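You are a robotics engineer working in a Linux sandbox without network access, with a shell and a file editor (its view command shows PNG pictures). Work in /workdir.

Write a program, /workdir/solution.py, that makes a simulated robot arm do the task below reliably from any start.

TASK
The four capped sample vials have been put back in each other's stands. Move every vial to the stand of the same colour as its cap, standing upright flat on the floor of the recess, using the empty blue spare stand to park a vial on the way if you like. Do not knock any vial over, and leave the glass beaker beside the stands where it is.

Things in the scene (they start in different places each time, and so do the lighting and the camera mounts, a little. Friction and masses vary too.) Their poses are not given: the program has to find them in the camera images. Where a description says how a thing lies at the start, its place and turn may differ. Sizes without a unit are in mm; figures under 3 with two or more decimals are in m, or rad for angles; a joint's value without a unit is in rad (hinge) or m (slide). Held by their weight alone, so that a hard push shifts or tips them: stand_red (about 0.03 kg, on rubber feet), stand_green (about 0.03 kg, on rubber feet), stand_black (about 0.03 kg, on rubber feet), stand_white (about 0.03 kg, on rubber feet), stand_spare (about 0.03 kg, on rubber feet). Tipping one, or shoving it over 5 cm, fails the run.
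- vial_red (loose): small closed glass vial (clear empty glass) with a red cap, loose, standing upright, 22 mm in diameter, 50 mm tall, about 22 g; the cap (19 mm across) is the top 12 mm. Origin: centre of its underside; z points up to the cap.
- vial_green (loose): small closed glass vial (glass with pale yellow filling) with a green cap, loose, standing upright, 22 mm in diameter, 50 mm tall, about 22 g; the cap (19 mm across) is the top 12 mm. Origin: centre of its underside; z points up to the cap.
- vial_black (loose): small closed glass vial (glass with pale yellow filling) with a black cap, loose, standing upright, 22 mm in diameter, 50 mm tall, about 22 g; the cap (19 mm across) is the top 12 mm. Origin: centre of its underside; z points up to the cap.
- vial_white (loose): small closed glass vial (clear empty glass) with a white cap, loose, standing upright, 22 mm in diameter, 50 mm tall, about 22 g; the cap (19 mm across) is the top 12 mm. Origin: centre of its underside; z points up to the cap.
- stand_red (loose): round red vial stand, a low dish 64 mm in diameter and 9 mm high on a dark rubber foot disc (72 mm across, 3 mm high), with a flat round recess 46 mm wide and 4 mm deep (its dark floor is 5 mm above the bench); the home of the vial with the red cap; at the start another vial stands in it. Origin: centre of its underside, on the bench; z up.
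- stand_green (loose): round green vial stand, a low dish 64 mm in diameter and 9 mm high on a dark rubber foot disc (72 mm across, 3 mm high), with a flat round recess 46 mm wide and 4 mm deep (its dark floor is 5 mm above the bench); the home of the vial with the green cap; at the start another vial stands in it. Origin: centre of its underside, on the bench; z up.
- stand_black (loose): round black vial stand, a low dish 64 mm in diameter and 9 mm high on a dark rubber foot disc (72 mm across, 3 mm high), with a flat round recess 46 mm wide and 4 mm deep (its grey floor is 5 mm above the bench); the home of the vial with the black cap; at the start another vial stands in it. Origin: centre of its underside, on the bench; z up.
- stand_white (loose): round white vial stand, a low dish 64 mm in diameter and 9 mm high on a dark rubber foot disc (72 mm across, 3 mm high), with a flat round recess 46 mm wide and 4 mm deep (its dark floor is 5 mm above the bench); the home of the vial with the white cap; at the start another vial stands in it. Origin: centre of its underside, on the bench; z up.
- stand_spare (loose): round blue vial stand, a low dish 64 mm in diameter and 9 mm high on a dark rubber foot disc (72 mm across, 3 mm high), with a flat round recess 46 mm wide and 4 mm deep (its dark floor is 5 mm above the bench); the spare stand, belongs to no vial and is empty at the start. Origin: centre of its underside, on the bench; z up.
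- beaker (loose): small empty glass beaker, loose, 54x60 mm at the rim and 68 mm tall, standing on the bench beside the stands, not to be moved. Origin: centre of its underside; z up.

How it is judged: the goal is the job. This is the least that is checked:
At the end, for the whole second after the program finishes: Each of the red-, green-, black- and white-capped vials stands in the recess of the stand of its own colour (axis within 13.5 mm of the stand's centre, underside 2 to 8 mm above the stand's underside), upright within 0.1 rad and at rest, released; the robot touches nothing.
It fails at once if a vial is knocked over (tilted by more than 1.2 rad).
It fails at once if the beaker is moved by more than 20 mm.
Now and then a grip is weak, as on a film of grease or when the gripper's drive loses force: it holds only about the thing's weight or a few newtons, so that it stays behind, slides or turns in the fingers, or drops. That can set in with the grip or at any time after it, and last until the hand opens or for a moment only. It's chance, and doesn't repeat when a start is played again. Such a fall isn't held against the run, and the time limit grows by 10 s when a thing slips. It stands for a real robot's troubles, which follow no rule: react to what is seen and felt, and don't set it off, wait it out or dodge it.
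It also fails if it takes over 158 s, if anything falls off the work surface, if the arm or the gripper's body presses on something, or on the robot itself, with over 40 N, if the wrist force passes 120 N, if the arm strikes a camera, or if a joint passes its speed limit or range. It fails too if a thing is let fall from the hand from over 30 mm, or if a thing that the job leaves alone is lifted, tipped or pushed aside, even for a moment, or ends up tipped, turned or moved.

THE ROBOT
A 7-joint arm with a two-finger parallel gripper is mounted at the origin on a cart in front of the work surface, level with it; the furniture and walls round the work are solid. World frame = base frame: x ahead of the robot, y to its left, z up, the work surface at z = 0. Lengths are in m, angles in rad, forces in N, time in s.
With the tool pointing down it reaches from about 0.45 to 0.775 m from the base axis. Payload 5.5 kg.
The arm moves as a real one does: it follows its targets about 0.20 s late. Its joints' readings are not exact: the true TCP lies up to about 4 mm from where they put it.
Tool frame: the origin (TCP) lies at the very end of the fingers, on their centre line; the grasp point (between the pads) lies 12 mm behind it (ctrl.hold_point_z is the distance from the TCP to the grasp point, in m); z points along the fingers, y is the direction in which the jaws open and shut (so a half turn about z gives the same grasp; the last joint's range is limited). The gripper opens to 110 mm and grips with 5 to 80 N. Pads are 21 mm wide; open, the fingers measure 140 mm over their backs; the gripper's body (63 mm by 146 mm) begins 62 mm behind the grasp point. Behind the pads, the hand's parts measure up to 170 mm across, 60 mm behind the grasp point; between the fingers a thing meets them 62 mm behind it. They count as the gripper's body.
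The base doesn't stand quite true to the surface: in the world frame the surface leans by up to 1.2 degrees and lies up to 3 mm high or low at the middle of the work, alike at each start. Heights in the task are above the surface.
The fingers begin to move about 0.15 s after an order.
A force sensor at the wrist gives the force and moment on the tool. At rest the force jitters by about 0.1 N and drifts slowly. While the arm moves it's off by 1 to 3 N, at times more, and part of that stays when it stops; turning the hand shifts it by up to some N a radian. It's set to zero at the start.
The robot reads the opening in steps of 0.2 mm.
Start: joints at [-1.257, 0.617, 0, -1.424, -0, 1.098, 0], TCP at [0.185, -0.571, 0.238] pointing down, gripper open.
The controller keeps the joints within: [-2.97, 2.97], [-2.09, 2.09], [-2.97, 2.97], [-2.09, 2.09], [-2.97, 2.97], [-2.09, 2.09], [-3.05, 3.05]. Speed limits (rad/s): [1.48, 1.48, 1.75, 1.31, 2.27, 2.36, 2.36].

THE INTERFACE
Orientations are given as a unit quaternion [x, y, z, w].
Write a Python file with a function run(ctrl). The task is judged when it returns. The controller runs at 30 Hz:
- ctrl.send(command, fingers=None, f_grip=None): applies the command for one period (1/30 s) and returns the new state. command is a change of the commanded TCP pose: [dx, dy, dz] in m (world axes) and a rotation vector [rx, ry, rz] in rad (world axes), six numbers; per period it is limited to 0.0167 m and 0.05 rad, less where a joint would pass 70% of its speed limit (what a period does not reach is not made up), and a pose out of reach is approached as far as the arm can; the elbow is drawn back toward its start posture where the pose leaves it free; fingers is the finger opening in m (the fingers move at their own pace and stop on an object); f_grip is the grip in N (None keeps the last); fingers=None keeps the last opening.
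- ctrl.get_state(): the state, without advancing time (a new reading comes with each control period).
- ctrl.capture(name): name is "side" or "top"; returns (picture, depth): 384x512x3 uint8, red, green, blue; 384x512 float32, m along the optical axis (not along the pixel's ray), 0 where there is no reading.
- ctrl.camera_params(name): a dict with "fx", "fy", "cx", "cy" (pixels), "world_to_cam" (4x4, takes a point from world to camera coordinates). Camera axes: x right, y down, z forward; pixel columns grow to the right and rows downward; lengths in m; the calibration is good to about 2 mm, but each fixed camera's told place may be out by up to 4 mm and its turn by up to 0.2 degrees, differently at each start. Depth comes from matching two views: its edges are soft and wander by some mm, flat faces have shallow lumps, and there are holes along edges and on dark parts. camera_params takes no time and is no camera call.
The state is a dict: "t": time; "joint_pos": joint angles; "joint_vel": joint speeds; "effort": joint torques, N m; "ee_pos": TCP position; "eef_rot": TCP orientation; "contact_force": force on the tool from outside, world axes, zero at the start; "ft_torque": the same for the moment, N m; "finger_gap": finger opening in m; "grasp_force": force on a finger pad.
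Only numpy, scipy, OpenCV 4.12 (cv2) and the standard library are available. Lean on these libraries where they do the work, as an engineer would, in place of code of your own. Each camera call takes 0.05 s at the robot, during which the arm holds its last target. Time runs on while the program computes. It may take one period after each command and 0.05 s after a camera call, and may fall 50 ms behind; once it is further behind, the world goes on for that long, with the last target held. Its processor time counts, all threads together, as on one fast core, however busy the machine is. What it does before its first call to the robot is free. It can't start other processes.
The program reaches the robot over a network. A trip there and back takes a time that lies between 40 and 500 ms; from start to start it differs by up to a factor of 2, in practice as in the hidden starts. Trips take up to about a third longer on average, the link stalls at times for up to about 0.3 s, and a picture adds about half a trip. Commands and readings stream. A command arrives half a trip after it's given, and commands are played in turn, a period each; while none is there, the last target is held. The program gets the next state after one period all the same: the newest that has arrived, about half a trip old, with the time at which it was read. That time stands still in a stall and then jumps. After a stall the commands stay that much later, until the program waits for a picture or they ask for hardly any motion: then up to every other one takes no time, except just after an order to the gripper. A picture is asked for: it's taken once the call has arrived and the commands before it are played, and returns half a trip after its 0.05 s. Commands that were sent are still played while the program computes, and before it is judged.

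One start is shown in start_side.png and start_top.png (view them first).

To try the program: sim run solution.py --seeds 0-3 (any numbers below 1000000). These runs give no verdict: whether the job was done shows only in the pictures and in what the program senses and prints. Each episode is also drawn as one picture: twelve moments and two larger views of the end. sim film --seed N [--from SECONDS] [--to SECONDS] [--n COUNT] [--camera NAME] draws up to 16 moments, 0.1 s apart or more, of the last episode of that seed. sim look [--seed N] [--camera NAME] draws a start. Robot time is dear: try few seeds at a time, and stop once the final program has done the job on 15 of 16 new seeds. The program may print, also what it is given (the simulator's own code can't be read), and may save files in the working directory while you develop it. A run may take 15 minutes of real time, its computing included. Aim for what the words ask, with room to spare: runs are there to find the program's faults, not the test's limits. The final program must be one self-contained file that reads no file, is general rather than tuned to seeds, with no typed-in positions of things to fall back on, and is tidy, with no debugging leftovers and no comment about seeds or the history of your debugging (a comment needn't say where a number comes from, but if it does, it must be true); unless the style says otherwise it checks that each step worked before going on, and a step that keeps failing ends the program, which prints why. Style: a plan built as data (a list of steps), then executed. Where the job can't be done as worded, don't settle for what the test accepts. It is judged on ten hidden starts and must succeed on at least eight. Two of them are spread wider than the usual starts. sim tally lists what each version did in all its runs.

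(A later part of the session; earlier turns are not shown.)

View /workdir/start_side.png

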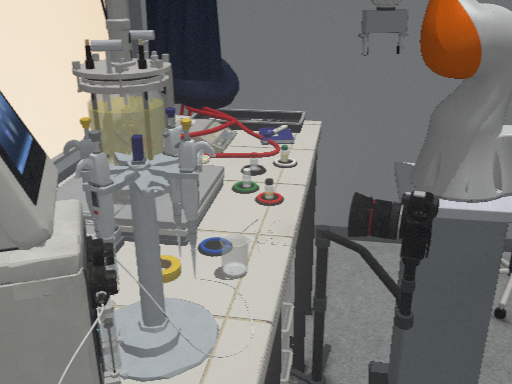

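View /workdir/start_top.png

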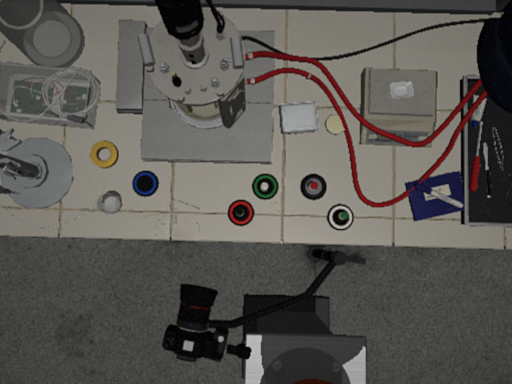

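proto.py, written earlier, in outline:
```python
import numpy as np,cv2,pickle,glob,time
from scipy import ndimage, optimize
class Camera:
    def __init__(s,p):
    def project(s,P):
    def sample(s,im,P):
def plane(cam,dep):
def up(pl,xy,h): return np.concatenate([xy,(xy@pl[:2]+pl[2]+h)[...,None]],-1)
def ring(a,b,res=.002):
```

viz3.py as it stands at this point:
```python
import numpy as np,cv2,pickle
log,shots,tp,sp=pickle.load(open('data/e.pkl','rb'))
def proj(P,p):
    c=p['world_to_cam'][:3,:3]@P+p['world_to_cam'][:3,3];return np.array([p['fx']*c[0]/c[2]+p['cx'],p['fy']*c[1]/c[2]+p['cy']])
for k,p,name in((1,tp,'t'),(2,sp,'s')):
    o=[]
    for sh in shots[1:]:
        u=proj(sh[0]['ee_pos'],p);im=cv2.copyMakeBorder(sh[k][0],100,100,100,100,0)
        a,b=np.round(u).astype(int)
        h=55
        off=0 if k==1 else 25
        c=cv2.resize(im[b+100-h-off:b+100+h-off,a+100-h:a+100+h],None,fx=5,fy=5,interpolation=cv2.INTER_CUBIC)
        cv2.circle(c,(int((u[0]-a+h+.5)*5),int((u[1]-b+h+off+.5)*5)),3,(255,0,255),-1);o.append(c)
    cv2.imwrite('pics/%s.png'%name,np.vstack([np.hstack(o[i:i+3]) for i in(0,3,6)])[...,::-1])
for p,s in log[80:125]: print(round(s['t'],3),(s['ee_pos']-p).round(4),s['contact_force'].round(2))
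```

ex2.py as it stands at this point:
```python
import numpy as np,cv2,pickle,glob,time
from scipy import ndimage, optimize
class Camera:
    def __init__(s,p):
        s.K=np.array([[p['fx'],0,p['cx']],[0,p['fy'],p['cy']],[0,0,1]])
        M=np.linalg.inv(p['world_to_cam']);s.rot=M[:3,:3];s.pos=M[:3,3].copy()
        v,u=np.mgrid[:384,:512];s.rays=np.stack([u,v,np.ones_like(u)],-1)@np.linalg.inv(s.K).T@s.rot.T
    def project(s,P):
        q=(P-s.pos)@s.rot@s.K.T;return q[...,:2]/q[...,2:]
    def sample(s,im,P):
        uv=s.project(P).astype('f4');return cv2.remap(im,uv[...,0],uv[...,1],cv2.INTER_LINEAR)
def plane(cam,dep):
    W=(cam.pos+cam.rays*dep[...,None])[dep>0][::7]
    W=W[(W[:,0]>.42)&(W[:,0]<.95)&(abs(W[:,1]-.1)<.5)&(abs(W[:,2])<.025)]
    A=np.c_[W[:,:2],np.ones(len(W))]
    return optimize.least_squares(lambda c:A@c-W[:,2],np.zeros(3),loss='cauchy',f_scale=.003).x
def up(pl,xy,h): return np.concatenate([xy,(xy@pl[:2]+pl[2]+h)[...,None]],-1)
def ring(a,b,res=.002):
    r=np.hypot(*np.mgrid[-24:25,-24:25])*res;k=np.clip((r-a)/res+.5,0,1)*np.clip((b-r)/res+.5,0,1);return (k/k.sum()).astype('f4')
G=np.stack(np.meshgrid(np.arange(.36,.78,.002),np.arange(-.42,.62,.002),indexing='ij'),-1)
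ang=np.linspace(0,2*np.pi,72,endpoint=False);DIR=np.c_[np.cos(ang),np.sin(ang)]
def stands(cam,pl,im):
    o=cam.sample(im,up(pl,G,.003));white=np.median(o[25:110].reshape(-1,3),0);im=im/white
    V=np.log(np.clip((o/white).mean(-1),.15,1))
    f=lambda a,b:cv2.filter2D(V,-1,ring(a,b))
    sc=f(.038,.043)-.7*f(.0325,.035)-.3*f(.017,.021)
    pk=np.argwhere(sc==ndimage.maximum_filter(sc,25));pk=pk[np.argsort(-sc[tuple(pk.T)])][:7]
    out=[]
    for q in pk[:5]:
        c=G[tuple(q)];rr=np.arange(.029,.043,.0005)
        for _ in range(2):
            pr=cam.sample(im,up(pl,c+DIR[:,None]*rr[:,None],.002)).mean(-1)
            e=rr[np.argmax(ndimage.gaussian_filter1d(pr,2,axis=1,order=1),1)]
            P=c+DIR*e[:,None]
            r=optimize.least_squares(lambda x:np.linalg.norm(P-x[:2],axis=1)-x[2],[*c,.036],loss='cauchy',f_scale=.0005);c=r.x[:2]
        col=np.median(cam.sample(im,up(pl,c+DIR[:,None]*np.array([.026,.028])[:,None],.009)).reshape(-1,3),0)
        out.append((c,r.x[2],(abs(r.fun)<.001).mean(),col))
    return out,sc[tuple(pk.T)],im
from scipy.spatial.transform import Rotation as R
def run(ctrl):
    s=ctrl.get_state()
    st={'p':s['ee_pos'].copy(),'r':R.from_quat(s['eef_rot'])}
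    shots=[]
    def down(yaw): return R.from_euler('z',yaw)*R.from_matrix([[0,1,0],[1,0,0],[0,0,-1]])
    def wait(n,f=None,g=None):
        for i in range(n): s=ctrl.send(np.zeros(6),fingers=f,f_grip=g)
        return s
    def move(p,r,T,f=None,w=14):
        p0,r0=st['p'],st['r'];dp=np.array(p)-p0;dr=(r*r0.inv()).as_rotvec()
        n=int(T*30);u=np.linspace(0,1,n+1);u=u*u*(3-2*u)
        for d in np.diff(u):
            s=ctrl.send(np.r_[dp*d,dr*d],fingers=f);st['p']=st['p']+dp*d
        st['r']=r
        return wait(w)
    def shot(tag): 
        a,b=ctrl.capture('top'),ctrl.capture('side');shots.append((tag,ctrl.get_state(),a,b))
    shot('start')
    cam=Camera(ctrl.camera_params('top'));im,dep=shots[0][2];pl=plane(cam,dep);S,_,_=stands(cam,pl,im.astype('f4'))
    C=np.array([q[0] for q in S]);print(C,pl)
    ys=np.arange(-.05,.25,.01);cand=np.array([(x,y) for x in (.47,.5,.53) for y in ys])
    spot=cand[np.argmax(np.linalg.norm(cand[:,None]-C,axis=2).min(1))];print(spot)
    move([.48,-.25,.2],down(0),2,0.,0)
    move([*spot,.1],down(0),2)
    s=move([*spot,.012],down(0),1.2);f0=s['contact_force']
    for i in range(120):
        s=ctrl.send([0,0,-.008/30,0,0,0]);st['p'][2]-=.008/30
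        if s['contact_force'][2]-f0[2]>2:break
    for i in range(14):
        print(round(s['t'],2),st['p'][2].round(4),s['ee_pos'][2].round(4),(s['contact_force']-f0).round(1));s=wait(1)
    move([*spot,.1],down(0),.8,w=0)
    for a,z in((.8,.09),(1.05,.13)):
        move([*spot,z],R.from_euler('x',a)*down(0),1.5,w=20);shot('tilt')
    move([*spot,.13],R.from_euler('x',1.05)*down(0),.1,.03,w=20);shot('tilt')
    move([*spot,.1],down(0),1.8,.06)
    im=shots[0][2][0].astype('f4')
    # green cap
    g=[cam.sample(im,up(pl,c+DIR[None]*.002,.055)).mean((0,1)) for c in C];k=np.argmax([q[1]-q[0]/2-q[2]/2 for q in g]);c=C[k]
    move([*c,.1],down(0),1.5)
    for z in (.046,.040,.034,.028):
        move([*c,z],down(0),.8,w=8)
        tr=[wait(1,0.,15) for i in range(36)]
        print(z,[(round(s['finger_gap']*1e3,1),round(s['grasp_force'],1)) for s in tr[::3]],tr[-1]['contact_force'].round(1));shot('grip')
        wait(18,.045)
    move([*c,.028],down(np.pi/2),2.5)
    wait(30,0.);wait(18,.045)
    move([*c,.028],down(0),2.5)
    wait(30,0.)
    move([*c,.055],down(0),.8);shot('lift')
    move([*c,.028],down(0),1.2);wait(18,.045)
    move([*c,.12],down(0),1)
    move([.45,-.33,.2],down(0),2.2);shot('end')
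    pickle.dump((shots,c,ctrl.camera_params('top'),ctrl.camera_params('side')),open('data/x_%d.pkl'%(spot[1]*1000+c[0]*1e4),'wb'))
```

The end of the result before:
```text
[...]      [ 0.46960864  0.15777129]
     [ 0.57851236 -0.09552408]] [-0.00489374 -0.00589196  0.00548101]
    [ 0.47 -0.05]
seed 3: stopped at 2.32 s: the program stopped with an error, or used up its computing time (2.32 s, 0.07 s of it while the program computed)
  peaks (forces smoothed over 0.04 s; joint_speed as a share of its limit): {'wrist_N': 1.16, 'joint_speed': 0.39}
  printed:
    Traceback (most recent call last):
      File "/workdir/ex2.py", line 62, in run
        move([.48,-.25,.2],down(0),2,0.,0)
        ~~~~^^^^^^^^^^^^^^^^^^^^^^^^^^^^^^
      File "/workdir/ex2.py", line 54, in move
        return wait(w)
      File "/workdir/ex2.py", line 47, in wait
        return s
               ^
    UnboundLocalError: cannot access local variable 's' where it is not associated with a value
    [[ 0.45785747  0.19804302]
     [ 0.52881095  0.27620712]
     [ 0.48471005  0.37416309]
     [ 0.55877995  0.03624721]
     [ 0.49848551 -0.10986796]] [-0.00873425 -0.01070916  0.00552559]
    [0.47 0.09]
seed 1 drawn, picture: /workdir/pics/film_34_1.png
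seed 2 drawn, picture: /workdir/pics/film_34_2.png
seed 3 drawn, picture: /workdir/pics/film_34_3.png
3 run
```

```bash
cd /workdir; sed -i 's/        for i in range(n): s=ctrl.send(np.zeros(6),fingers=f,f_grip=g)/        s=None\n&/' ex2.py; sim run ex2.py --seeds 1-3
```

```text
seed 1: ran (50.25 s, 0.07 s of it while the program computed)
  peaks (forces smoothed over 0.04 s; joint_speed as a share of its limit): {'wrist_N': 118.58, 'joint_speed': 0.58}
  printed:
    [[ 0.51854819  0.10789254]
     [ 0.44941244  0.1826525 ]
     [ 0.44571436  0.42466464]
     [ 0.50696176  0.33874014]
     [ 0.55546966 -0.09039301]] [-0.01205975 -0.00474478  0.01178523]
    [4.7000000e-01 6.9388939e-18]
    8.17 -0.0019 0.0001 [-1.  -0.3 10.2]
    8.2 -0.0019 0.0 [-5.7  0.  33. ]
    8.23 -0.0019 -0.0 [-9.1  0.1 48.1]
    8.27 -0.0019 -0.0001 [-12.7  -0.1  63.6]
    8.3 -0.0019 -0.0002 [-15.7  -0.   77.5]
    8.33 -0.0019 -0.0002 [-18.1  -0.1  87.5]
    8.37 -0.0019 -0.0002 [-20.1  -0.1  95.2]
    8.4 -0.0019 -0.0002 [-21.2  -0.  101. ]
    8.43 -0.0019 -0.0003 [-2.24e+01  1.00e-01  1.05e+02]
    8.47 -0.0019 -0.0003 [-2.320e+01 -1.000e-01  1.084e+02]
    8.5 -0.0019 -0.0003 [-23.6  -0.  110.6]
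    8.53 -0.0019 -0.0003 [-2.430e+01 -1.000e-01  1.125e+02]
    8.57 -0.0019 -0.0003 [-2.480e+01 -1.000e-01  1.135e+02]
    8.6 -0.0019 -0.0003 [-2.490e+01  1.000e-01  1.145e+02]
    0.046 [(60.1, 0.0), (60.1, 0.0), (56.9, 0.0), (24.4, 0.0), (18.5, 14.9), (18.5, 14.9), (19.1, 1.4), (19.1, 1.1), (19.1, 1.1), (19.1, 1.1), (19.1, 1.1), (19.1, 1.1)] [-0.2 -0.3  0.4]
    0.04 [(45.0, 0.0), (45.0, 0.0), (41.9, 0.0), (18.7, 14.9), (18.7, 14.9), (18.7, 14.9), (18.7, 14.9), (18.7, 14.9), (18.7, 14.9), (18.7, 14.9), (18.7, 14.9), (18.7, 14.9)] [-0.2 -0.1  0.1]
    0.034 [(45.0, 0.0), (45.0, 0.0), (41.9, 0.0), (20.7, 15.0), (20.7, 15.0), (20.7, 15.0), (20.7, 15.0), (20.7, 15.0), (20.7, 15.0), (20.7, 15.0), (20.7, 15.0), (20.7, 15.0)] [-0.2 -0.2  0.4]
    0.028 [(45.0, 0.0), (45.0, 0.0), (41.9, 0.0), (21.3, 15.0), (21.3, 15.0), (21.3, 15.0), (21.3, 15.0), (21.3, 15.0), (21.3, 15.0), (21.3, 15.0), (21.3, 15.0), (21.3, 15.0)] [-0.5 -0.2  0.6]
seed 2: stopped at 8.57 s: the force at the wrist passed 120 N (8.57 s, 0.06 s of it while the program computed)
  peaks (forces smoothed over 0.04 s; joint_speed as a share of its limit): {'wrist_N': 120.2, 'joint_speed': 0.39}
  printed:
    [[ 0.51198811  0.06942129]
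     [ 0.47011463  0.36939545]
     [ 0.52864556  0.28660013]
     [ 0.46960864  0.15777129]
     [ 0.57851236 -0.09552408]] [-0.00489374 -0.00589196  0.00548101]
    [ 0.47 -0.05]
    8.14 -0.0016 0.0004 [-3.6  0.6 21. ]
    8.18 -0.0016 0.0004 [-7.2  0.9 38.1]
    8.21 -0.0016 0.0003 [-10.6   1.4  53.3]
    8.24 -0.0016 0.0002 [-14.1   1.9  68.8]
    8.28 -0.0016 0.0002 [-17.1   2.   82.1]
    8.31 -0.0016 0.0001 [-19.5   2.6  92.1]
    8.34 -0.0016 0.0001 [-21.4   2.7  99.8]
    8.38 -0.0016 0.0001 [-22.8   2.8 105.3]
    8.41 -0.0016 0.0001 [-23.6   2.9 109.7]
    8.44 -0.0016 0.0001 [-24.5   2.8 112.8]
    8.47 -0.0016 0.0001 [-25.1   3.  115.1]
    8.51 -0.0016 0.0001 [-25.7   3.  116.7]
seed 3: stopped at 8.59 s: the force at the wrist passed 120 N (8.59 s, 0.07 s of it while the program computed)
  peaks (forces smoothed over 0.04 s; joint_speed as a share of its limit): {'wrist_N': 120.25, 'joint_speed': 0.39}
  printed:
    [[ 0.45785747  0.19804302]
     [ 0.52881095  0.27620712]
     [ 0.48471005  0.37416309]
     [ 0.55877995  0.03624721]
     [ 0.49848551 -0.10986796]] [-0.00873425 -0.01070916  0.00552559]
    [0.47 0.09]
    8.29 -0.0029 -0.0005 [-0.7  0.   6.1]
    8.32 -0.0029 -0.0006 [-5.5 -0.9 30.4]
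    8.36 -0.0029 -0.0007 [-8.7 -1.5 44.8]
    8.39 -0.0029 -0.0007 [-12.1  -2.3  60.2]
    8.43 -0.0029 -0.0008 [-15.4  -2.9  75.5]
    8.46 -0.0029 -0.0008 [-19.   -3.4  90.5]
    8.49 -0.0029 -0.0009 [-21.8  -3.9 102.3]
    8.53 -0.0029 -0.0009 [-23.9  -4.4 111.6]
    8.56 -0.0029 -0.0009 [-25.6  -4.6 118.6]
seed 1 drawn, picture: /workdir/pics/film_37_1.png
seed 2 drawn, picture: /workdir/pics/film_37_2.png
seed 3 drawn, picture: /workdir/pics/film_37_3.png
3 run
```

```bash
cd /workdir; ls data/x*; cat > viz3.py <<'E'
from proto import *
from scipy.spatial.transform import Rotation as R
shots,c,tp,sp=pickle.load(open(glob.glob('data/x_*')[0],'rb'))
top,side=Camera(tp),Camera(sp)
o=[]
for tag,s,a,b in shots:
    if tag=='tilt':
        Rm=R.from_quat(s['eef_rot']).as_matrix()
        g=np.stack(np.meshgrid(np.linspace(-.05,.03,400),np.linspace(-.04,.04,400),indexing='ij'),-1)
        sg=np.sign(Rm[2,0])
        P=s['ee_pos']+g[...,:1]*Rm[:,2]+g[...,1:]*Rm[:,1]+sg*.0105*Rm[:,0]
        t=top.sample(a[0],P);cv2.rectangle(t,(187,125),(212,250),(255,0,255));o.append(t)
        print(a[0][int(top.project(s['ee_pos'])[1])-7:,int(top.project(s['ee_pos'])[0])-6:,1][:14,:22])
o2=[]
for tag,s,a,b in shots:
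    if tag in('grip','lift'):
        g=np.stack(np.meshgrid(np.linspace(.07,-.05,480),np.linspace(.05,-.05,400),indexing='ij'),-1)
        P=s['ee_pos']+g[...,:1]*[0,0,1]+g[...,1:]*[1,0,0]
        t=side.sample(b[0],P);cv2.circle(t,(200,280),3,(255,0,255));o2.append(t)
for k in(0,-1):
    im=shots[k][2][0];pl=np.array([-.008,-.007,.004])
    g=np.stack(np.meshgrid(np.linspace(.04,-.04,400),np.linspace(.04,-.04,400),indexing='ij'),-1)
    t=top.sample(im,up(pl,c+g,.055));cv2.circle(t,(200,200),48,(255,0,255),1);o.append(t)
cv2.imwrite('pics/t.png',np.vstack([np.hstack(o),np.hstack(o2)])[...,::-1])
E
python3 viz3.py
```

View /workdir/pics/t.png

```text
data/x_5069.pkl
[[157 163 139  81  75  77  79  77  76  79  79  80  77  80  78  75  76  76
   80  80  81  73]
 [159 164 136  77  74  77  78  78  79  78  80  77  77  79  80  80  78  86
   82  84  84  81]
 [160 157 132  88  90  91  93  94  92  94  95  96  98  96  98  99 101 101
  100  97 101  90]
 [160 149 119 105 105 107 109 106 107 111 108 108 108 112 111 110 109 108
  111 112 108  96]
 [161 149 116 110 109 111 113 109 109 109 108 111 109 113 110 111 111 108
  111 107 112  97]
 [163 150 119 109 114 112 112 109 112 114 112 113 110 110 110 112 110 109
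  110 105 112  97]
 [164 148 118 104 105 107 106  95  97  98  95  95  94  93  88  91  95  94
   90  97  98  85]
 [167 147  84  64  70  74  66  49  53  50  52  48  47  40  36  52  78  76
   75  77  79  74]
 [166 132  35   8   5  12   6   8   4   6   6   5   6  10   9  40  77  78
   77  76  78  81]
 [128 101  43  27  38  46  52  50  52  51  50  55  59  73  74  82  95  98
   94  96 100  87]
 [ 61  64  75  86  91  95  93  96  99  96  99  99 105 111 113 113 113 111
  110 113 113  97]
 [ 69  79  98 111 116 114 110 112 111 113 111 110 111 111 112 111 111 110
  111 111 112 101]
 [ 82  85 106 111 110 108 113 111 108 112 114 108 110 110 110 111 108 111
  109 112 109  97]
 [ 78  85  98 108 108 110 105 107 106 108 107 107 106 109 105 107 104 106
  102 105 106  97]]
[[155 158 159 160 162 136  77  74  75  77  75  77  76  76  76  76  75  72
   76  74  76  80]
 [156 156 156 152 149 129  93  91  92  94  94  94  96 100 102  99  99  98
  103  98 103 102]
 [160 159 151 136 128 121 116 114 116 117 117 118 118 124 125 123 125 119
  122 121 126 124]
 [160 160 146 126 123 124 129 126 129 130 128 127 128 128 129 127 129 128
  127 126 125 127]
 [159 159 147 127 124 126 129 129 129 126 126 129 127 128 128 128 128 128
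  129 126 126 127]
 [158 159 146 124 129 128 130 132 129 126 127 125 126 125 129 128 126 128
  124 125 126 122]
 [160 160 148 111  91  96  95  96  89  91  88  90  88  89  88  84  93 103
   99 102 102 107]
 [160 159 145  82  30  26  21  16  19  18  18  14  12  12  13  14  31  66
   73  73  71  73]
 [159 161 140  63  11  10  14  12  12  17  16  18  16  20  13  18  36  68
   83  85  81  86]
 [139 139 120  84  82  83  87  85  86  88  91  88  92  90  91  90  95 106
  113 111 114 113]
 [120 121 116 112 126 127 129 128 129 124 126 129 128 130 129 131 131 130
  129 126 126 128]
 [111 109 118 128 128 130 130 129 129 128 129 127 126 128 128 129 129 127
  125 130 128 128]
 [ 79  80  90 118 129 128 130 125 128 129 128 128 128 126 129 127 124 128
  127 127 124 126]
 [ 75  76  76  94 119 120 121 120 117 116 116 117 116 115 113 114 113 113
  115 114 116 115]]
[[157 159 145 108  85  82  85  85  81  80  79  80  89  83  80  77  79  90
   88  85  87  90]
 [160 158 146  96  53  40  33  27  22  28  22  25  23  27  28  36  49  73
   77  76  76  78]
 [160 159 155 123  74  65  56  57  57  57  58  59  55  58  60  67  72  78
   77  79  75  76]
 [159 159 161 140  79  74  80  79  81  79  81  79  77  81  78  76  83  80
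   74  76  77  77]
 [161 163 163 137  79  76  75  79  77  78  78  78  79  76  81  75  79  78
   75  79  79  76]
 [161 161 161 138  78  73  76  78  79  76  74  80  77  78  77  77  76  78
   75  80  77  78]
 [124 131 128 114  77  76  77  77  79  77  77  76  78  78  75  75  80  75
   77  77  76  76]
 [ 78  79  78  77  78  78  81  81  80  77  80  77  77  77  76  79  76  80
   76  77  76  77]
 [ 75  79  80  80  79  78  80  79  79  77  80  78  78  79  80  79  78  80
   80  81  78  78]
 [ 68  70  68  73  70  68  70  68  71  72  75  73  75  75  73  72  70  70
   73  71  71  72]
 [ 59  54  58  57  60  59  58  61  60  63  63  65  64  65  66  66  63  64
   65  67  68  66]
 [ 71  74  75  75  74  73  72  68  71  70  74  70  74  72  73  72  69  70
   68  72  71  73]
 [124 129 130 131 130 113  80  78  78  82  81  78  78  81  80  79  81  78
   79  75  76  78]
 [159 161 161 158 146 121  69  65  65  69  64  67  68  66  66  63  66  75
   80  78  75  78]]
```

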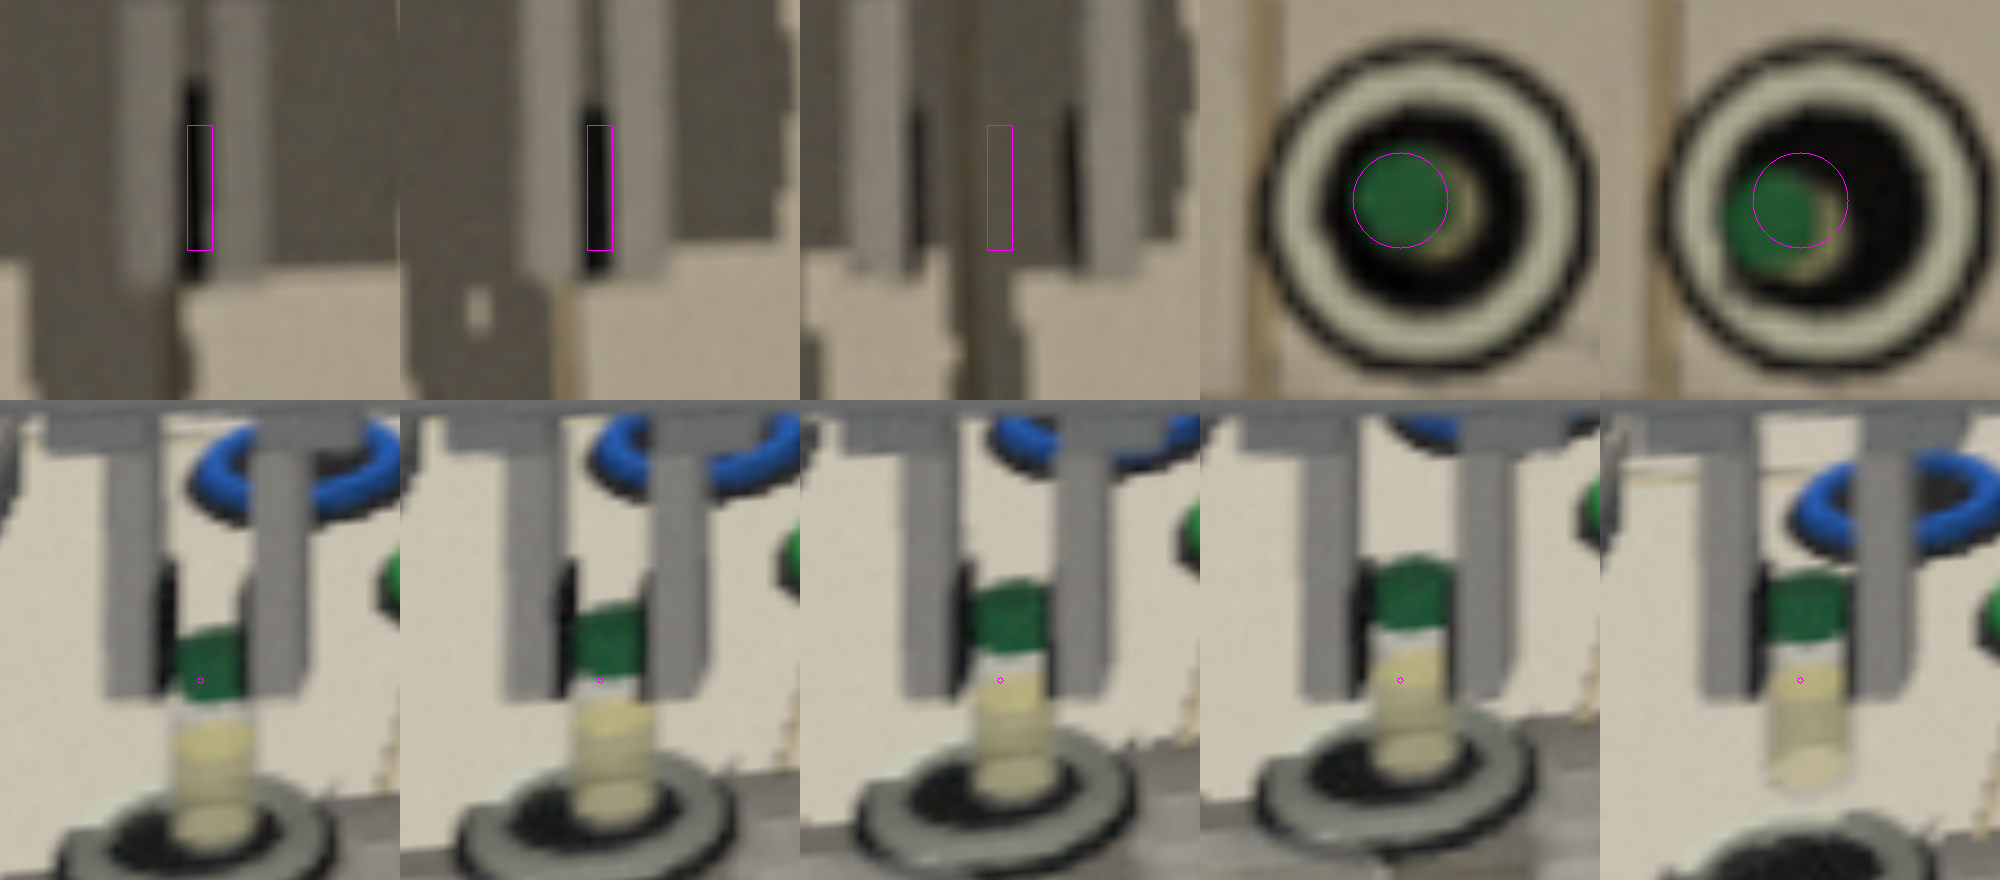

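```bash
cd /workdir; cat > proto2.py <<'E'
from proto import *
def seg(c,a,b):
    d=b-a;t=np.clip(((c[:,None]-a)*d).sum(-1)/((d*d).sum(-1)+1e-12),0,1)
    return np.linalg.norm(c[:,None]-a-t[...,None]*d,axis=-1)
def soft(d,r): return np.clip((r-d)/.004+.5,0,1)
def fit(cam,pl,im,c0):
    z0=c0@pl[:2]+pl[2]
    u,v=np.round(cam.project(np.r_[c0,z0+.035])).astype(int)
    w=np.s_[v-11:v+12,u-12:u+13]
    I=im[w].reshape(-1,3);ray=cam.rays[w].reshape(-1,3)
    at=lambda h:cam.pos[:2]+ray[:,:2]*((z0+h-cam.pos[2])/ray[:,2:])
    rr=np.arange(.018,.045,.001)
    prof=np.median(cam.sample(im,up(pl,c0+DIR[:,None]*rr[:,None],.007)),0)
    r=np.linalg.norm(at(.007)-c0,axis=1)
    bg=np.stack([np.interp(r,rr,prof[:,k]) for k in range(3)],-1)
    def ev(C):
        cap=soft(seg(C,at(.045),at(.055)),.0095);body=soft(seg(C,at(.005),at(.036)),.0105)*(1-cap)
        A=np.stack([cap,body],-1);y=I-bg*(1-cap-.6*body)[...,None]
        At=A.transpose(0,2,1)
        col=np.linalg.solve(At@A+1e-3*np.eye(2),At@y)
        e=((y-A@col)**2).sum(-1)
        return np.log1p(e/.02).sum(1),col
    c=c0
    for span,st in((.012,.002),(.002,.0005)):
        g=np.arange(-span,span+1e-6,st);C=c+np.stack(np.meshgrid(g,g),-1).reshape(-1,2)
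        cost,col=ev(C);k=cost.argmin();c=C[k]
    return c,col[k],np.log1p(((I-bg)**2).sum(-1)/.02).sum()-cost[k]
if __name__=='__main__':
  rows=[];res=[]
  for f in sorted(glob.glob('data/g*.pkl')):
    d=pickle.load(open(f,'rb'));cam=Camera(d['top_p']);im=np.mean([a for a,b in d['top'][:2]],0).astype('f4')
    pl=plane(cam,d['top'][0][1]);st,sc,n=stands(cam,pl,im)
    g=np.stack(np.meshgrid(np.linspace(.03,-.03,120),np.linspace(.03,-.03,120),indexing='ij'),-1)
    r=[]
    for s in st:
        t0=time.time();c,col,gain=fit(cam,pl,n,s[0]);t0=time.time()-t0
        u,v=np.round(cam.project(up(pl,c,.05))).astype(int)
        hs=[]
        for _,dep in d['top'][:2]:
            W=cam.pos+cam.rays*dep[...,None];h=np.where(dep>0,W[...,2]-W[...,:2]@pl[:2]-pl[2],np.nan);hs.append(h[v-2:v+3,u-2:u+3])
        res.append((col[0].round(2),col[1].round(2),round(gain),((c-s[0])*1e3).round(1),np.nanmedian(hs).round(3),np.isnan(hs).mean()))
        t=(cam.sample(n,up(pl,c+g,.055))*190).clip(0,255).astype('u1');cv2.circle(t,(60,60),19,(255,0,255),1);r.append(t)
    rows.append(np.hstack(r))
  print(t0)
  for r in sorted(res,key=lambda r:(round((r[0][0]-r[0][1])*2),round(r[0][0]*1.2),r[4])):print(*r)
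  cv2.imwrite('pics/t.png',np.vstack([np.hstack(rows[i:i+3]) for i in range(0,30,3)])[...,::-1])
E
python3 proto2.py
```

View /workdir/pics/t.png

```text
0.02137613296508789
[0.2  0.55 0.35] [0.67 0.66 0.55] 216 [-2.5  2. ] 0.034 0.06
[0.35 0.66 0.45] [0.27 0.29 0.18] 140 [-2.5 -0.5] 0.034 0.06
[0.26 0.59 0.34] [0.31 0.27 0.21] 129 [-3. -3.] 0.037 0.02
[0.21 0.54 0.35] [0.64 0.63 0.52] 209 [ 0.  -1.5] 0.039 0.04
[0.22 0.56 0.37] [0.79 0.79 0.64] 228 [ 1.5 -3. ] 0.04 0.06
[0.35 0.66 0.44] [0.48 0.47 0.39] 158 [-1.5 -3.5] 0.04 0.0
[0.23 0.56 0.35] [0.52 0.48 0.42] 177 [-1. -2.] 0.041 0.18
[0.26 0.54 0.35] [0.66 0.58 0.49] 180 [ 1. -1.] 0.041 0.0
[0.24 0.57 0.38] [0.16 0.1  0.04] 126 [2. 3.] 0.041 0.0
[0.26 0.63 0.37] [0.54 0.5  0.41] 188 [-1.  3.] 0.041 0.22
[0.25 0.56 0.38] [0.24 0.23 0.15] 115 [2. 2.] 0.041 0.14
[0.35 0.71 0.45] [0.15 0.08 0.05] 165 [ 0.5 -2. ] 0.041 0.04
[0.25 0.6  0.4 ] [0.31 0.26 0.17] 84 [-1. -1.] 0.042 0.06
[0.22 0.52 0.33] [0.65 0.67 0.55] 225 [-0.5  0.5] 0.042 0.06
[0.24 0.54 0.35] [0.28 0.37 0.31] 89 [1.  4.5] 0.042 0.16
[0.26 0.6  0.38] [0.18 0.12 0.09] 162 [-2.  -4.5] 0.042 0.1
[0.21 0.54 0.33] [0.5  0.48 0.4 ] 210 [-1.  3.] 0.043 0.0
[0.33 0.59 0.39] [ 0.01 -0.05 -0.01] 131 [-4.  0.] 0.043 0.02
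[0.27 0.61 0.36] [0.23 0.19 0.13] 181 [-3.   1.5] 0.043 0.02
[0.31 0.59 0.42] [0.46 0.45 0.41] 144 [0.5 2.5] 0.043 0.0
[0.19 0.52 0.33] [0.62 0.62 0.51] 204 [-0.5  0. ] 0.043 0.0
[0.32 0.61 0.44] [0.47 0.48 0.38] 64 [1. 0.] 0.044 0.0
[0.3  0.57 0.41] [0.4  0.4  0.29] 107 [-1.5  3. ] 0.044 0.06
[0.29 0.6  0.41] [0.41 0.41 0.36] 151 [-2.  -0.5] 0.045 0.02
[0.23 0.57 0.37] [0.54 0.53 0.44] 197 [ 0. -2.] 0.046 0.0
[0.26 0.62 0.36] [0.5  0.47 0.38] 219 [ 2. -3.] 0.046 0.04
[0.23 0.56 0.37] [0.27 0.26 0.17] 109 [-1.5  0.5] 0.046 0.0
[0.08 0.08 0.08] [0.04 0.04 0.03] 5 [-1.  11.5] 0.003 0.24
[0.35 0.34 0.35] [0.2  0.2  0.19] 14 [-11.   -3.5] 0.003 0.02
[0.23 0.23 0.23] [0.13 0.13 0.14] 3 [  1.5 -11.5] 0.003 0.02
[0.09 0.09 0.1 ] [0.05 0.06 0.07] 7 [ 3. -1.] 0.003 0.02
[0.09 0.09 0.09] [0.06 0.05 0.05] 12 [ 8.5 10.5] 0.003 0.0
[0.09 0.09 0.09] [0.05 0.04 0.04] 2 [-9. -6.] 0.003 0.02
[0.06 0.06 0.07] [0.04 0.05 0.06] 15 [-13.  -4.] 0.004 0.14
[0.1  0.1  0.09] [0.06 0.06 0.05] 3 [-9.5  2. ] 0.004 0.12
[0.25 0.24 0.23] [0.15 0.15 0.14] 2 [ 8. -6.] 0.004 0.0
[0.23 0.23 0.23] [0.14 0.14 0.13] 5 [9.5 8. ] 0.004 0.14
[0.22 0.22 0.22] [0.13 0.13 0.13] 3 [ 8. -6.] 0.004 0.22
[0.1  0.09 0.08] [0.06 0.05 0.04] 2 [ 3.5 10.5] 0.005 0.0
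[0.09 0.09 0.09] [0.05 0.06 0.06] 2 [ 7.  -8.5] 0.005 0.0
[0.1  0.09 0.08] [0.04 0.03 0.04] 5 [ 0.5 11. ] 0.005 0.0
[0.08 0.09 0.08] [0.05 0.05 0.06] 14 [8.5 5. ] 0.005 0.22
[0.09 0.09 0.09] [0.05 0.05 0.04] 1 [-5.5  9. ] 0.005 0.0
[0.08 0.08 0.08] [0.06 0.06 0.07] 10 [-7.5  4. ] 0.006 0.0
[0.08 0.07 0.07] [0.05 0.05 0.06] 2 [8.  2.5] 0.006 0.0
[0.08 0.09 0.09] [0.04 0.02 0.  ] 7 [-8.  9.] 0.006 0.36
[0.21 0.21 0.2 ] [0.13 0.14 0.14] 5 [-4.5  2.5] 0.007 0.28
[0.28 0.28 0.27] [0.18 0.18 0.18] 19 [10.  -0.5] 0.007 0.0
[0.24 0.24 0.24] [0.15 0.15 0.17] 5 [10.  1.] 0.008 0.02
[0.39 0.42 0.39] [0.04 0.04 0.05] 67 [ 2.5 14. ] 0.008 0.0
[0.11 0.1  0.09] [0.07 0.06 0.07] 4 [-10.    4.5] 0.008 0.4
[0.22 0.22 0.22] [0.14 0.14 0.15] 2 [-3.5  8. ] 0.008 0.2
[0.1 0.1 0.1] [0.06 0.06 0.05] 2 [ 2.5 10. ] 0.009 0.16
[0.09 0.1  0.1 ] [0.05 0.06 0.07] 4 [-2.  8.] 0.009 0.1
[0.1  0.11 0.11] [0.06 0.06 0.06] 4 [-4. 11.] 0.009 0.42
[0.1  0.09 0.09] [0.05 0.05 0.04] 4 [-0.5 11. ] 0.009 0.26
[0.22 0.43 0.33] [0.03 0.37 0.1 ] 119 [5. 4.] 0.016 0.12
[0.11 0.11 0.12] [0.55 0.54 0.41] 63 [4.  0.5] 0.035 0.0
[0.12 0.12 0.12] [0.43 0.45 0.41] 29 [3. 2.] 0.039 0.0
[0.11 0.12 0.12] [0.5  0.49 0.42] 36 [ 1. -3.] 0.039 0.3
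[0.24 0.24 0.24] [0.61 0.63 0.51] 71 [ 3.  -0.5] 0.039 0.06
[0.24 0.23 0.24] [0.53 0.53 0.44] 39 [0.5 3. ] 0.039 0.02
[0.09 0.09 0.09] [0.56 0.55 0.43] 85 [0. 0.] 0.039 0.44
[0.13 0.13 0.12] [0.59 0.6  0.47] 44 [2. 2.] 0.04 0.06
[0.1  0.1  0.11] [0.62 0.64 0.55] 57 [-1.5  0.5] 0.041 0.0
[0.1 0.1 0.1] [0.62 0.61 0.47] 78 [1. 1.] 0.041 0.38
[0.11 0.11 0.12] [0.55 0.54 0.47] 37 [-4.   1.5] 0.041 0.3
[0.09 0.08 0.09] [0.76 0.75 0.59] 83 [2.5 0. ] 0.042 0.22
[0.09 0.09 0.1 ] [0.67 0.69 0.54] 55 [-1.5  0.5] 0.042 0.12
[0.08 0.08 0.09] [0.59 0.59 0.47] 93 [-2.5  0. ] 0.042 0.22
[0.27 0.26 0.27] [0.62 0.62 0.5 ] 74 [-1.5 -2. ] 0.042 0.02
[0.19 0.19 0.19] [0.46 0.45 0.38] 29 [-2.  -2.5] 0.042 0.06
[0.12 0.12 0.11] [0.59 0.57 0.43] 49 [ 0.5 -3.5] 0.043 0.5
[0.09 0.09 0.09] [0.61 0.63 0.5 ] 73 [-2.5 -1.5] 0.043 0.02
[0.32 0.56 0.4 ] [0.39 0.38 0.3 ] 77 [ 3. -1.] 0.043 0.12
[0.23 0.22 0.23] [0.51 0.49 0.38] 58 [-0.5 -2. ] 0.043 0.06
[0.1  0.1  0.11] [0.64 0.63 0.5 ] 54 [1.5 4. ] 0.043 0.22
[0.1  0.09 0.09] [0.6  0.59 0.47] 84 [-0.5  2. ] 0.043 0.08
[0.09 0.09 0.1 ] [0.73 0.76 0.6 ] 57 [2.5 0. ] 0.044 0.32
[0.09 0.09 0.09] [0.58 0.58 0.45] 74 [-4.  0.] 0.044 0.48
[0.07 0.08 0.08] [0.57 0.59 0.47] 88 [2. 3.] 0.044 0.34
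[0.1  0.07 0.08] [0.69 0.7  0.55] 105 [ 4. -2.] 0.044 0.0
[0.18 0.18 0.19] [0.55 0.55 0.44] 60 [-2.5  0.5] 0.045 0.08
[0.28 0.2  0.21] [0.63 0.63 0.51] 82 [0.5 1.5] 0.046 0.0
[0.07 0.07 0.07] [0.56 0.55 0.43] 90 [-2.   1.5] 0.047 0.0
[0.22 0.22 0.22] [0.55 0.59 0.49] 49 [0.5 1.5] 0.047 0.0
[0.1  0.1  0.11] [0.53 0.53 0.43] 53 [-4.   2.5] 0.048 0.3
[0.26 0.26 0.25] [0.5  0.51 0.41] 48 [-2.5 -1. ] 0.049 0.0
[0.96 1.03 1.05] [0.49 0.51 0.58] 260 [2.5 4.5] 0.03 0.1
[1.12 1.14 1.15] [0.63 0.66 0.69] 315 [2.5 3. ] 0.036 0.04
[1.14 1.16 1.17] [0.53 0.57 0.61] 256 [ 4. -2.] 0.04 0.1
[1.01 1.05 1.07] [0.5  0.53 0.57] 255 [2.  0.5] 0.04 0.1
[0.99 0.99 0.99] [0.55 0.56 0.54] 301 [-0.5 -3. ] 0.041 0.1
[1.1  1.13 1.14] [0.62 0.64 0.67] 276 [ 2. -4.] 0.041 0.0
[1.02 1.01 1.02] [0.6  0.6  0.58] 269 [3. 0.] 0.041 0.06
[1.05 1.08 1.09] [0.6  0.63 0.66] 321 [1.5 3.5] 0.042 0.0
[1.1  1.1  1.12] [0.57 0.6  0.62] 301 [2.5 2. ] 0.042 0.0
[0.97 0.98 1.01] [0.51 0.49 0.49] 282 [-3. -3.] 0.042 0.12
[1.   1.   1.03] [0.53 0.53 0.52] 306 [-2.5  1.5] 0.042 0.0
[0.98 0.99 1.06] [0.53 0.51 0.53] 289 [ 4.  -1.5] 0.042 0.2
[0.94 0.94 0.94] [0.52 0.5  0.49] 254 [3.  0.5] 0.042 0.14
[1.1  1.13 1.14] [0.58 0.59 0.62] 303 [ 2.5 -2. ] 0.042 0.38
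[1.11 1.14 1.17] [0.52 0.55 0.59] 292 [4. 0.] 0.043 0.02
[0.99 0.95 1.01] [0.51 0.53 0.56] 275 [ 0.5 -1. ] 0.043 0.14
[0.99 0.99 0.98] [0.5  0.5  0.49] 249 [0.5 1. ] 0.043 0.02
[1.1  1.12 1.13] [0.54 0.58 0.61] 275 [3.5 0. ] 0.043 0.0
[1.01 1.02 1.06] [0.53 0.55 0.56] 295 [ 0.  -3.5] 0.043 0.0
[1.13 1.14 1.15] [0.66 0.69 0.72] 325 [4.  1.5] 0.043 0.02
[1.02 1.05 1.09] [0.52 0.54 0.56] 266 [-2.5  0.5] 0.043 0.16
[1.02 1.02 1.08] [0.52 0.52 0.53] 283 [2.  2.5] 0.044 0.04
[1.14 1.16 1.18] [0.7  0.72 0.75] 316 [ 0.5 -3.5] 0.045 0.0
[1.03 1.07 1.12] [0.56 0.55 0.57] 260 [-1.   0.5] 0.045 0.04
[0.96 0.98 1.03] [0.56 0.55 0.56] 298 [3.5 1.5] 0.045 0.0
[1.   0.99 1.05] [0.46 0.46 0.47] 262 [4.5 2. ] 0.045 0.08
[1.08 1.09 1.1 ] [0.58 0.61 0.64] 300 [-0.5  4.5] 0.045 0.04
[1.02 1.02 1.03] [0.66 0.68 0.71] 322 [-1.   0.5] 0.046 0.14
[1.01 1.   1.07] [0.51 0.51 0.53] 278 [ 6.  -0.5] 0.046 0.02
[1.18 1.2  1.21] [0.92 0.92 0.94] 285 [-2.5 -1.5] 0.046 0.04
[0.65 0.23 0.25] [0.13 0.11 0.11] 68 [-9.5 -1.5] 0.006 0.0
[0.63 0.19 0.25] [0.38 0.09 0.11] 80 [  8. -14.] 0.008 0.0
[0.75 0.18 0.19] [ 0.63 -0.01 -0.01] 140 [ 9.5 -9. ] 0.015 0.08
[0.95 0.21 0.21] [0.28 0.35 0.33] 138 [-2.   0.5] 0.033 0.08
[0.81 0.16 0.18] [0.52 0.56 0.61] 214 [1.  4.5] 0.038 0.0
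[0.79 0.23 0.24] [0.41 0.45 0.46] 117 [ 1.  -4.5] 0.039 0.22
[0.8  0.19 0.21] [0.45 0.53 0.55] 134 [0.  3.5] 0.04 0.02
[0.87 0.2  0.23] [0.24 0.23 0.24] 117 [ 0.5 -3.5] 0.04 0.06
[0.89 0.18 0.2 ] [0.53 0.57 0.6 ] 239 [-0.5  2. ] 0.04 0.02
[0.81 0.29 0.29] [0.5  0.57 0.61] 174 [0.5 2. ] 0.041 0.2
[0.88 0.31 0.33] [0.24 0.3  0.35] 118 [1.5 0.5] 0.041 0.04
[0.83 0.19 0.22] [0.38 0.46 0.47] 122 [4. 4.] 0.041 0.0
[0.8  0.26 0.28] [0.52 0.57 0.58] 121 [3.5 4. ] 0.042 0.08
[0.85 0.19 0.21] [0.56 0.57 0.59] 185 [ 1.5 -4.5] 0.043 0.0
[0.96 0.33 0.33] [0.2  0.26 0.25] 143 [ 2.  -1.5] 0.043 0.0
[0.86 0.19 0.21] [0.26 0.31 0.33] 122 [-3.5  3. ] 0.043 0.26
[0.95 0.21 0.22] [0.57 0.53 0.54] 200 [0.  1.5] 0.043 0.32
[0.86 0.26 0.28] [0.45 0.51 0.56] 161 [3.5 1.5] 0.043 0.02
[0.78 0.19 0.21] [0.39 0.45 0.46] 134 [-0.5 -2. ] 0.044 0.0
[0.81 0.17 0.19] [0.62 0.74 0.77] 166 [3.  1.5] 0.044 0.06
[0.77 0.18 0.2 ] [0.57 0.61 0.64] 221 [2.5 4. ] 0.044 0.2
[0.94 0.2  0.21] [0.53 0.58 0.6 ] 206 [-1.  -0.5] 0.044 0.04
[0.83 0.28 0.29] [0.62 0.65 0.69] 194 [-2.5  2.5] 0.044 0.42
[0.82 0.17 0.19] [0.64 0.69 0.73] 246 [-2.5  3. ] 0.044 0.0
[0.84 0.19 0.2 ] [0.27 0.32 0.34] 121 [-3.  -1.5] 0.045 0.0
[0.87 0.2  0.23] [0.61 0.59 0.62] 195 [1.5 0.5] 0.045 0.0
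[0.78 0.15 0.17] [0.59 0.63 0.65] 161 [ 1.  -1.5] 0.045 0.0
[0.91 0.22 0.22] [0.54 0.55 0.54] 204 [ 4.  -2.5] 0.045 0.0
[0.84 0.28 0.29] [0.64 0.68 0.73] 215 [-2.5 -3. ] 0.046 0.0
[0.96 0.32 0.32] [0.45 0.47 0.46] 181 [ 1.  -1.5] 0.046 0.0
[0.77 0.19 0.2 ] [0.61 0.67 0.72] 244 [-2.  0.] 0.048 0.0
[0.96 0.21 0.21] [0.55 0.53 0.53] 190 [-1.5 -3.5] 0.04 0.0
```

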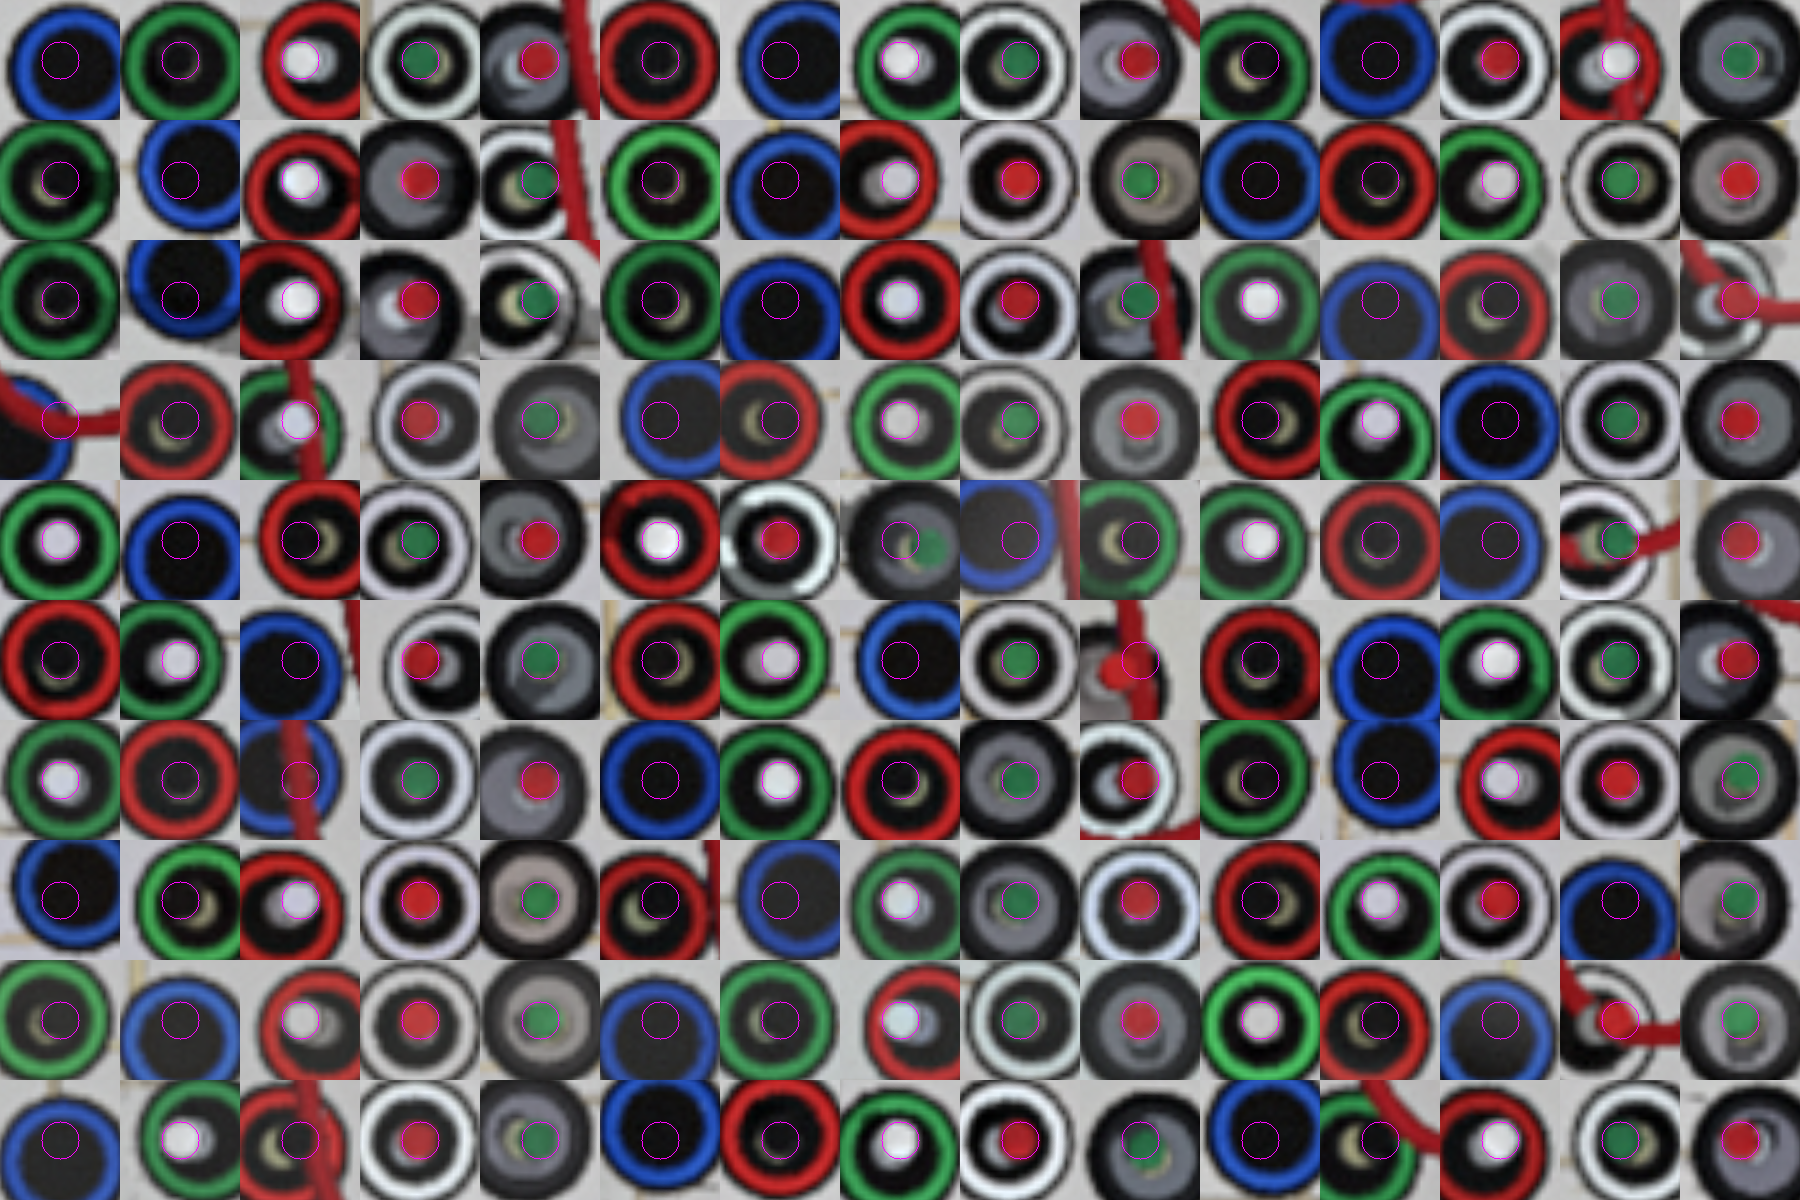

